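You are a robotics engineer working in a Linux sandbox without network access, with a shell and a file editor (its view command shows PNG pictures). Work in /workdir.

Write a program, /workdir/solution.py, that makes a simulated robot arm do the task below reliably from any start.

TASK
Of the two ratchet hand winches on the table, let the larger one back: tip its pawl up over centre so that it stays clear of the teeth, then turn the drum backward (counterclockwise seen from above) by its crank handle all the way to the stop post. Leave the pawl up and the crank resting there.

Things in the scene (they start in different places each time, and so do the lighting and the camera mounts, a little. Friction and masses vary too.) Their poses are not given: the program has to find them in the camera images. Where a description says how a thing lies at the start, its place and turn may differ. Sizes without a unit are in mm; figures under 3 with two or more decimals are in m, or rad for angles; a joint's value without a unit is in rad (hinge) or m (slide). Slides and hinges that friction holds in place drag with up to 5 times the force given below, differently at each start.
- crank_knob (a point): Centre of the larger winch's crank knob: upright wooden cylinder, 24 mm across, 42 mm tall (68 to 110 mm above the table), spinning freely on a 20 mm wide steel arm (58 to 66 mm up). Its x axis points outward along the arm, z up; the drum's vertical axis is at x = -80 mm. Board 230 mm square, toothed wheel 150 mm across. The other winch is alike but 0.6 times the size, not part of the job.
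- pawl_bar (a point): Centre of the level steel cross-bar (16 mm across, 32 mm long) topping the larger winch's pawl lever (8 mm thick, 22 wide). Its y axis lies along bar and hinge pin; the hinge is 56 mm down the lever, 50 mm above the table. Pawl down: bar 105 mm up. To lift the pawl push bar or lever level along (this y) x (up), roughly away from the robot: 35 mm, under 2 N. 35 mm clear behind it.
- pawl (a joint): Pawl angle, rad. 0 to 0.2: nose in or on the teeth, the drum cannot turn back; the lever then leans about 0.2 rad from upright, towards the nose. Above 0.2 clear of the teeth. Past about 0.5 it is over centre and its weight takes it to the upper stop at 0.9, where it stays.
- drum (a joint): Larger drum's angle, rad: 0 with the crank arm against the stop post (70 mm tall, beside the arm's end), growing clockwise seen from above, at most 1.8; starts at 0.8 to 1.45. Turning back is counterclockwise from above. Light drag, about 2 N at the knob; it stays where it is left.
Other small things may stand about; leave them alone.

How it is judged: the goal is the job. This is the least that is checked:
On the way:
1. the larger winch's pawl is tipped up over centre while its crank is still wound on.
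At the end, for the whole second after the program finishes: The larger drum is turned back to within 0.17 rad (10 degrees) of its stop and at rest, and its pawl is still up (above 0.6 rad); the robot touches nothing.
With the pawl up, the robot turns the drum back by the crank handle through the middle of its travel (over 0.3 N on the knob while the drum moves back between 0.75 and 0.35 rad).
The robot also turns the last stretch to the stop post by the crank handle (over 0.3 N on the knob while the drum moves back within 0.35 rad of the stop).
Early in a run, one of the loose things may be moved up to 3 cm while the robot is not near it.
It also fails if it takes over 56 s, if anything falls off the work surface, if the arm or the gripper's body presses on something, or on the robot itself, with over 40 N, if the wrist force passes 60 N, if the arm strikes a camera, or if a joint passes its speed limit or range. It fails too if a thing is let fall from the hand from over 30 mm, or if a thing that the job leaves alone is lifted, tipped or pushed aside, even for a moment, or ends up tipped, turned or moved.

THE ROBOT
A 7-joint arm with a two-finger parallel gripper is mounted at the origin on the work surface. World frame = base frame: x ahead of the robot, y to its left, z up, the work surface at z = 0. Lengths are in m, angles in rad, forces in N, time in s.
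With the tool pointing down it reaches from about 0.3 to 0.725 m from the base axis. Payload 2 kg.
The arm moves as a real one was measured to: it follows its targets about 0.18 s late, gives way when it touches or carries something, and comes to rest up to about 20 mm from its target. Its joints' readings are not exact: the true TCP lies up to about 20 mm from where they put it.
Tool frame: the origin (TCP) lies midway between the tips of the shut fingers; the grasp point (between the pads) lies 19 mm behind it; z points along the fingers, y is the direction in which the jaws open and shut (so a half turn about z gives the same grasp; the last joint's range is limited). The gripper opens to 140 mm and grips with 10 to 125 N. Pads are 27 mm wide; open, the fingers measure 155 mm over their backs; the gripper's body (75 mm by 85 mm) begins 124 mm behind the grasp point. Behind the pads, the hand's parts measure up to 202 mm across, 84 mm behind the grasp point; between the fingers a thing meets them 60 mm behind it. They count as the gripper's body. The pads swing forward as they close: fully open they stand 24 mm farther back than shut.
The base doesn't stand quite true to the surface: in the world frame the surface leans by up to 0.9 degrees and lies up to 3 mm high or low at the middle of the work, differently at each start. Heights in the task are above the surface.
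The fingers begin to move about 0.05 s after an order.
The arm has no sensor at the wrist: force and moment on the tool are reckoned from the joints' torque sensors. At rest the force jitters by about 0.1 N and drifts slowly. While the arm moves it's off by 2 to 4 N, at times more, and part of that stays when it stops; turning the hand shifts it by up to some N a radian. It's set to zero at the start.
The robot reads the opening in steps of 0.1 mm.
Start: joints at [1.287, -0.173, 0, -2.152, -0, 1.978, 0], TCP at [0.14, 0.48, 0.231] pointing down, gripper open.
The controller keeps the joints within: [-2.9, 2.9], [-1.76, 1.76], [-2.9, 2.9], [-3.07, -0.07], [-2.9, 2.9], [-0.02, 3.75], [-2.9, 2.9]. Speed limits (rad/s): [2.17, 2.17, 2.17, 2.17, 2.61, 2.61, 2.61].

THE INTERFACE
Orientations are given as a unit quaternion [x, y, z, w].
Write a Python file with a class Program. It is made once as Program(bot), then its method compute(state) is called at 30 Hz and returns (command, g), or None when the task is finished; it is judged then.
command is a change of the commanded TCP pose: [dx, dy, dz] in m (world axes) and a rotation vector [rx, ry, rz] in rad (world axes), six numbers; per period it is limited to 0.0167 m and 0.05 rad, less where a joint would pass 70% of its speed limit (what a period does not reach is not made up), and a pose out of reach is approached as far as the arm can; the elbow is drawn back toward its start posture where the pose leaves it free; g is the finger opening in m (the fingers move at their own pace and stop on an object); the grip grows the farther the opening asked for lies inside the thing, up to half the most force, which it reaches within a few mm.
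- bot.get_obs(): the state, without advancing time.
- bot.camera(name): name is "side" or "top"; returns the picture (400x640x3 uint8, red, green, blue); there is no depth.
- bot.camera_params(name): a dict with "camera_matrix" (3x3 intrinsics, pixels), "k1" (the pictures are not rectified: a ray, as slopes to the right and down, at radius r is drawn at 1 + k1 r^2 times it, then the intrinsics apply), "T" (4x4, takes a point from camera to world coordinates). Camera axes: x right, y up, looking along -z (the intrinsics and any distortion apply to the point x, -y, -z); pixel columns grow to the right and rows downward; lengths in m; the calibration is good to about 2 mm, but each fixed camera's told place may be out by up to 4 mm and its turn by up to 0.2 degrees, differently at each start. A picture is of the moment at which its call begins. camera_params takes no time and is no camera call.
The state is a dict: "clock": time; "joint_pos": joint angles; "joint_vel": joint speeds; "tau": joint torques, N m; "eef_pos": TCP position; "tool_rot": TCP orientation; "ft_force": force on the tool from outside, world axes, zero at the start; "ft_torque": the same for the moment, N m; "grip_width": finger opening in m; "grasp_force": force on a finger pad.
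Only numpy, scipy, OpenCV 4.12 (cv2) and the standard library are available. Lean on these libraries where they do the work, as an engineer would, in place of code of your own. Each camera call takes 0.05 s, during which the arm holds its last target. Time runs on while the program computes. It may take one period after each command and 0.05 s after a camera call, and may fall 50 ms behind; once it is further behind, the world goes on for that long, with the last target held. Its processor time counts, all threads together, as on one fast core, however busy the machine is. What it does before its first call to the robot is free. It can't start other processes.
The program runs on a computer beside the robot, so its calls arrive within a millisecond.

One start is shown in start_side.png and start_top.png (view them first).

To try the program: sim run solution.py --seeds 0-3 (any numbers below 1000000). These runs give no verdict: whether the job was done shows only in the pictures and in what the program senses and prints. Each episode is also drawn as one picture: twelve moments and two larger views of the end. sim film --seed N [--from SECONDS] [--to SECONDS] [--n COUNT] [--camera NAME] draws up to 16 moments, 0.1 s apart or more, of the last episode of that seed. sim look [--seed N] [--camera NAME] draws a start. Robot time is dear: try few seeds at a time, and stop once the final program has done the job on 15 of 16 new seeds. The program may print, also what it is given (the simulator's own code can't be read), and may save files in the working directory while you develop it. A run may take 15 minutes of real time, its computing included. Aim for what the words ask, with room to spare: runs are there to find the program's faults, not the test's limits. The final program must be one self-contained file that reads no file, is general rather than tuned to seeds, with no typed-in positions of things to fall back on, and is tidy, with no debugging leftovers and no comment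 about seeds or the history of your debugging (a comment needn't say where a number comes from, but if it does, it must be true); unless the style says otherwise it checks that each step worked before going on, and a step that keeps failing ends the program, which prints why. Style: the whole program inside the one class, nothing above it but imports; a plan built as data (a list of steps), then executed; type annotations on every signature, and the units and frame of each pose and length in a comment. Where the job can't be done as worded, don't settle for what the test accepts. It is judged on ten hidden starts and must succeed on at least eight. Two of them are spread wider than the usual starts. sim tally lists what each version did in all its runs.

```bash
cd /workdir; ls -la; sim --help; nproc; python3 -c "import cv2,scipy,numpy;print(cv2.__version__,scipy.__version__,numpy.__version__)"
```

View /workdir/start_side.png

View /workdir/start_top.png

```text
total 712
drwxr-xr-x  3 agent agent   4096 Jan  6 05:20 .
drwxr-xr-x 23 root  root    4096 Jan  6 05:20 ..
drwxr-xr-x  2 agent agent   4096 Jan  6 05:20 pics
-rw-r--r--  1 agent agent 365835 Jan  1  1970 start_side.png
-rw-r--r--  1 agent agent 346211 Jan  1  1970 start_top.png
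usage: sim [-h] {run,look,film,tally} ...

positional arguments:
  {run,look,film,tally}

options:
  -h, --help            show this help message and exit
4
4.12.0 1.16.1 2.3.5
```

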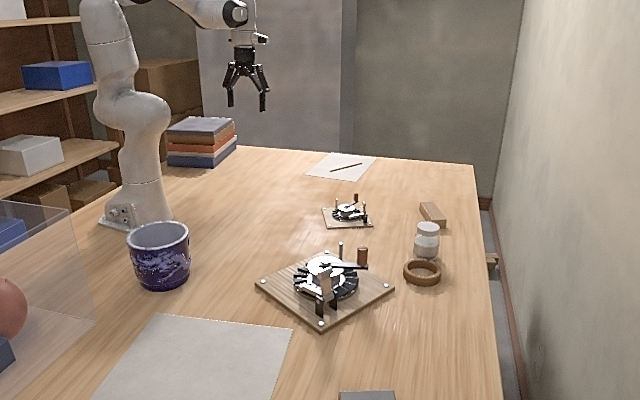

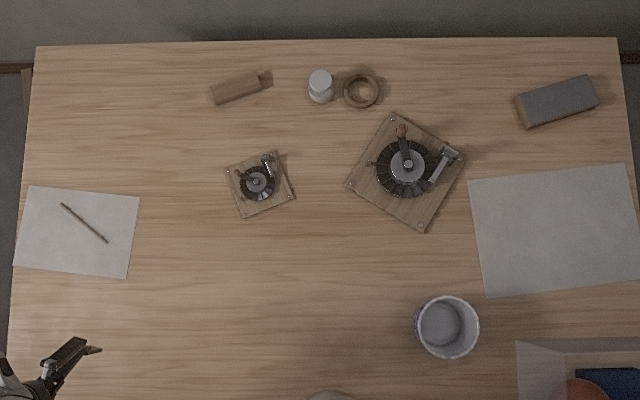

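```bash
cd /workdir; for c in run look film tally; do sim $c --help; done; ls pics; python3 -c "
import cv2
a=cv2.imread('start_top.png')[100:245,335:480];b=cv2.imread('start_side.png')[210:355,250:400]
cv2.imwrite('z.png',cv2.hconcat([cv2.resize(x,None,fx=6,fy=6,interpolation=cv2.INTER_CUBIC) for x in (a,b)]))"
```

View /workdir/z.png

```text
usage: sim run [-h] [--seeds SEEDS] [--film] program

positional arguments:
  program

options:
  -h, --help     show this help message and exit
  --seeds SEEDS
  --film
usage: sim look [-h] [--seed SEED] [--camera CAMERA]

options:
  -h, --help       show this help message and exit
  --seed SEED
  --camera CAMERA
usage: sim film [-h] [--seed SEED] [--from START] [--to STOP] [--n N]
                [--camera CAMERA]

options:
  -h, --help       show this help message and exit
  --seed SEED
  --from START
  --to STOP
  --n N
  --camera CAMERA
usage: sim tally [-h] [program]

positional arguments:
  program

options:
  -h, --help  show this help message and exit
```

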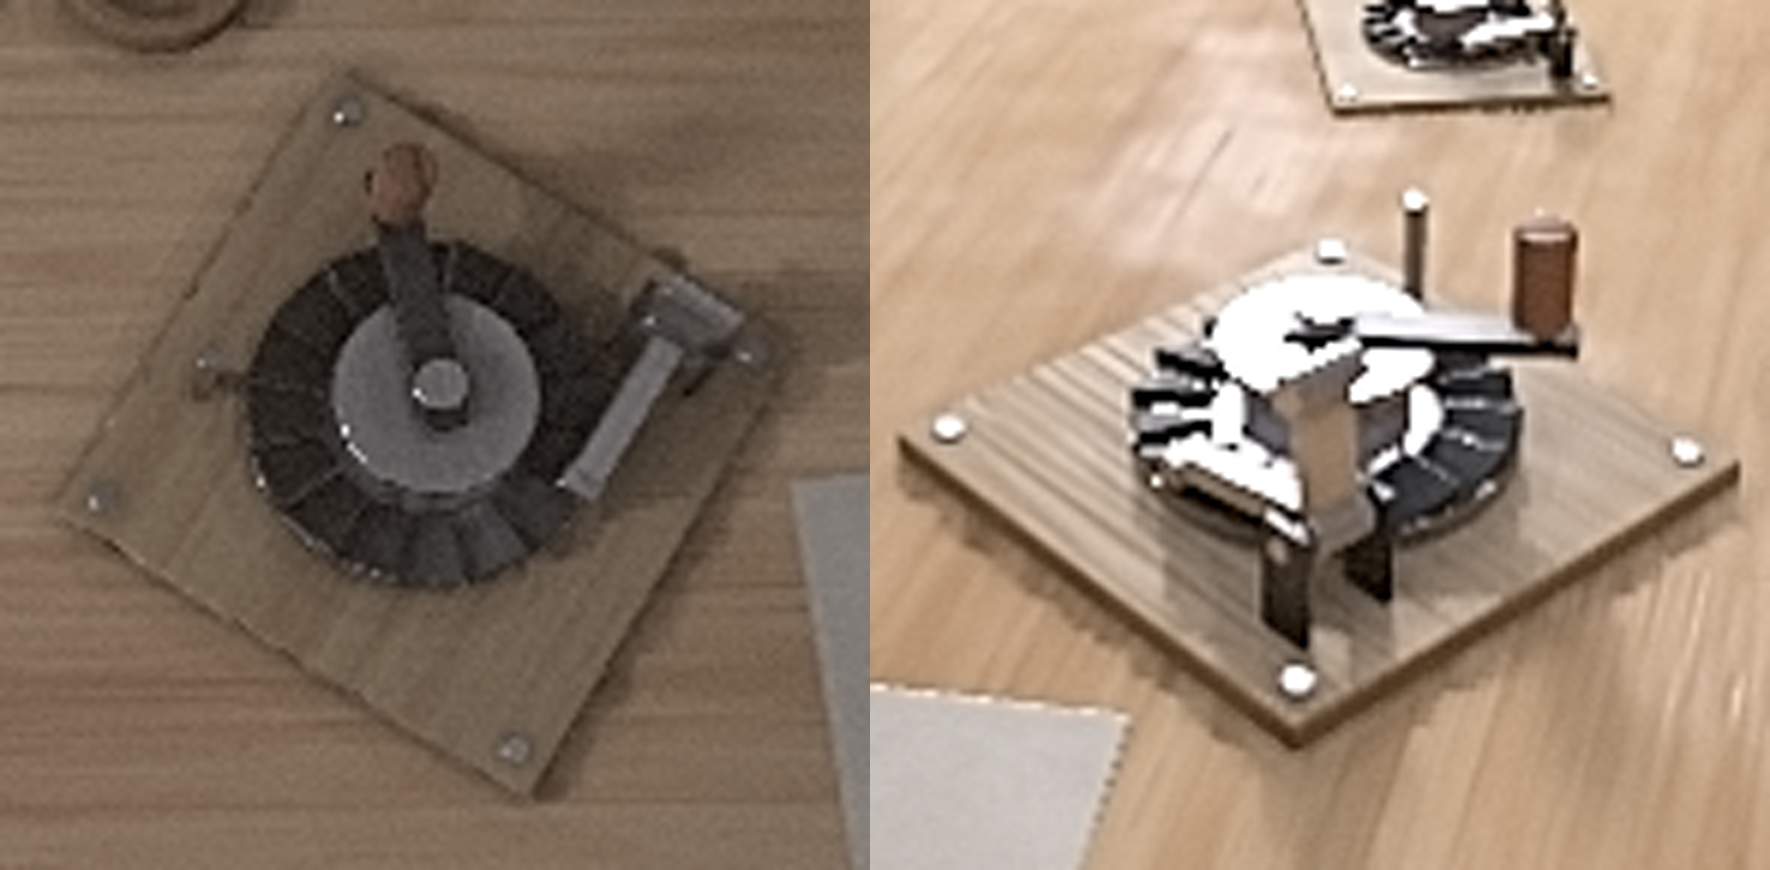

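```bash
cd /workdir; mkdir -p data; cat > cap.py <<'E'
import numpy as np, pickle, time
class Program:
    def __init__(s,bot):
        s.bot=bot
    def compute(s,st):
        b=s.bot
        d={n:(b.camera(n),b.camera_params(n)) for n in ('top','side')}
        d['st']=st
        d['top2']=b.camera('top')
        fn='data/c_%d.pkl'%time.time_ns()
        pickle.dump(d,open(fn,'wb'))
        print(fn,d['top'][1],d['side'][1],st)
        return None
E
time sim run cap.py --seeds 0-1; time sim look --seed 2 --camera top; ls pics data
```

```text
seed 0: ran (1.45 s)
  peaks (forces smoothed over 0.04 s; joint_speed as a share of its limit): {'wrist_N': 0.05, 'joint_speed': 0.0}
  printed:
    data/c_1799212891057929930.pkl {'camera_matrix': array([[500.48165992,   0.        , 327.5757021 ],
           [  0.        , 500.48165992, 194.46425729],
           [  0.        ,   0.        ,   1.        ]]), 'k1': -0.04953715557501669, 'T': array([[-0.02305121,  0.97571582, -0.21782395,  0.29412424],
           [-0.99967991, -0.02476858, -0.00515672, -0.02299954],
           [-0.01042669,  0.21763535,  0.97597446,  1.22175151],
           [ 0.        ,  0.        ,  0.        ,  1.        ]])} {'camera_matrix': array([[444.70812451,   0.        , 317.74952365],
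           [  0.        , 444.70812451, 206.33714091],
           [  0.        ,   0.        ,   1.        ]]), 'k1': -0.0635102048234919, 'T': array([[ 0.96737517, -0.1130853 ,  0.22670904,  0.80807429],
           [ 0.2530378 ,  0.3869944 , -0.88668326, -1.02435537],
           [ 0.01253571,  0.91512133,  0.40298363,  0.55163393],
           [ 0.        ,  0.        ,  0.        ,  1.        ]])} {'clock': 0.0, 'joint_pos': array([ 1.28699785e+00, -1.68427528e-01,  4.05555468e-06, -2.15117481e+00,
           -8.03224431e-08,  1.97850572e+00,  4.11546093e-06]), 'joint_vel': array([-0.00351904, -0.00168753, -0.00318436, -0.00034859,  0.00186796,
            0.00508246,  0.00028518]), 'tau': array([ -0.0661925 , -26.58578667,  -0.27639983,  24.15754962,
             0.64795918,   2.5999292 ,  -0.02844388]), 'eef_pos': array([0.13993858, 0.47978842, 0.22896744]), 'tool_rot': array([ 0.79999954,  0.59999687, -0.00169639,  0.00127277]), 'ft_force': array([0., 0., 0.]), 'ft_torque': array([-0.00139303, -0.00090106, -0.00209534]), 'grasp_force': 0.0, 'grip_width': 0.139932}
seed 1: ran (1.45 s)
  peaks (forces smoothed over 0.04 s; joint_speed as a share of its limit): {'wrist_N': 0.04, 'joint_speed': 0.0}
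  printed:
    data/c_1799212891306399767.pkl {'camera_matrix': array([[500.48165992,   0.        , 327.5757021 ],
           [  0.        , 500.48165992, 194.46425729],
           [  0.        ,   0.        ,   1.        ]]), 'k1': -0.04953715557501669, 'T': array([[-0.03907503,  0.97620652, -0.21329318,  0.29422439],
           [-0.99921074, -0.03969958,  0.00135588, -0.001959  ],
           [-0.00714403,  0.21317781,  0.9769873 ,  1.2447896 ],
           [ 0.        ,  0.        ,  0.        ,  1.        ]])} {'camera_matrix': array([[444.70812451,   0.        , 317.74952365],
           [  0.        , 444.70812451, 206.33714091],
           [  0.        ,   0.        ,   1.        ]]), 'k1': -0.0635102048234919, 'T': array([[ 0.97019241, -0.06810698,  0.23256856,  0.81452996],
           [ 0.23945959,  0.41685332, -0.87686511, -1.00470771],
           [-0.03722634,  0.90641864,  0.42073679,  0.56902344],
           [ 0.        ,  0.        ,  0.        ,  1.        ]])} {'clock': 0.0, 'joint_pos': array([ 1.28700030e+00, -1.68400362e-01,  5.15357464e-07, -2.15117547e+00,
            6.54701616e-07,  1.97851795e+00, -9.60053932e-07]), 'joint_vel': array([-0.00311407,  0.00012276,  0.00377773,  0.00287091,  0.00190357,
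            0.00238585,  0.00168475]), 'tau': array([ -0.31774568, -26.23230432,  -0.56290109,  24.23319772,
             0.64660922,   2.63228439,  -0.0274551 ]), 'eef_pos': array([0.13993915, 0.47978949, 0.2289546 ]), 'tool_rot': array([ 0.7999984 ,  0.59999836, -0.00170302,  0.00127694]), 'ft_force': array([0., 0., 0.]), 'ft_torque': array([ 0.0020677 , -0.00473081,  0.00139966]), 'grasp_force': 0.0, 'grip_width': 0.139932}
2 run
picture: /workdir/pics/look_1.png
data:
c_1799212891057929930.pkl
c_1799212891306399767.pkl

pics:
look_1.png

real	0m4.304s
user	0m0.029s
sys	0m0.004s

real	0m2.249s
user	0m0.025s
sys	0m0.013s
```

```bash
cd /workdir; sed -i "s/print(fn.*/print(fn)/" cap.py; sim run cap.py --seeds 2-23 | grep -c data/; i=0; for f in $(ls data/c_*); do mv $f data/s$(printf %02d $i).pkl; i=$((i+1)); done
python3 -c "
import cv2,pickle,numpy as np
D=[pickle.load(open('data/s%02d.pkl'%i,'rb')) for i in range(24)]
for n in ('top','side'):
  for k in (0,1):
    cv2.imwrite(f'm_{n}{k}.png',np.vstack([np.hstack([D[k*12+r*3+c][n][0][...,::-1] for c in range(3)]) for r in range(4)]))
"; ls pics
```

View /workdir/m_top0.png

View /workdir/m_side0.png

View /workdir/m_top1.png

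```text
22
look_1.png
```

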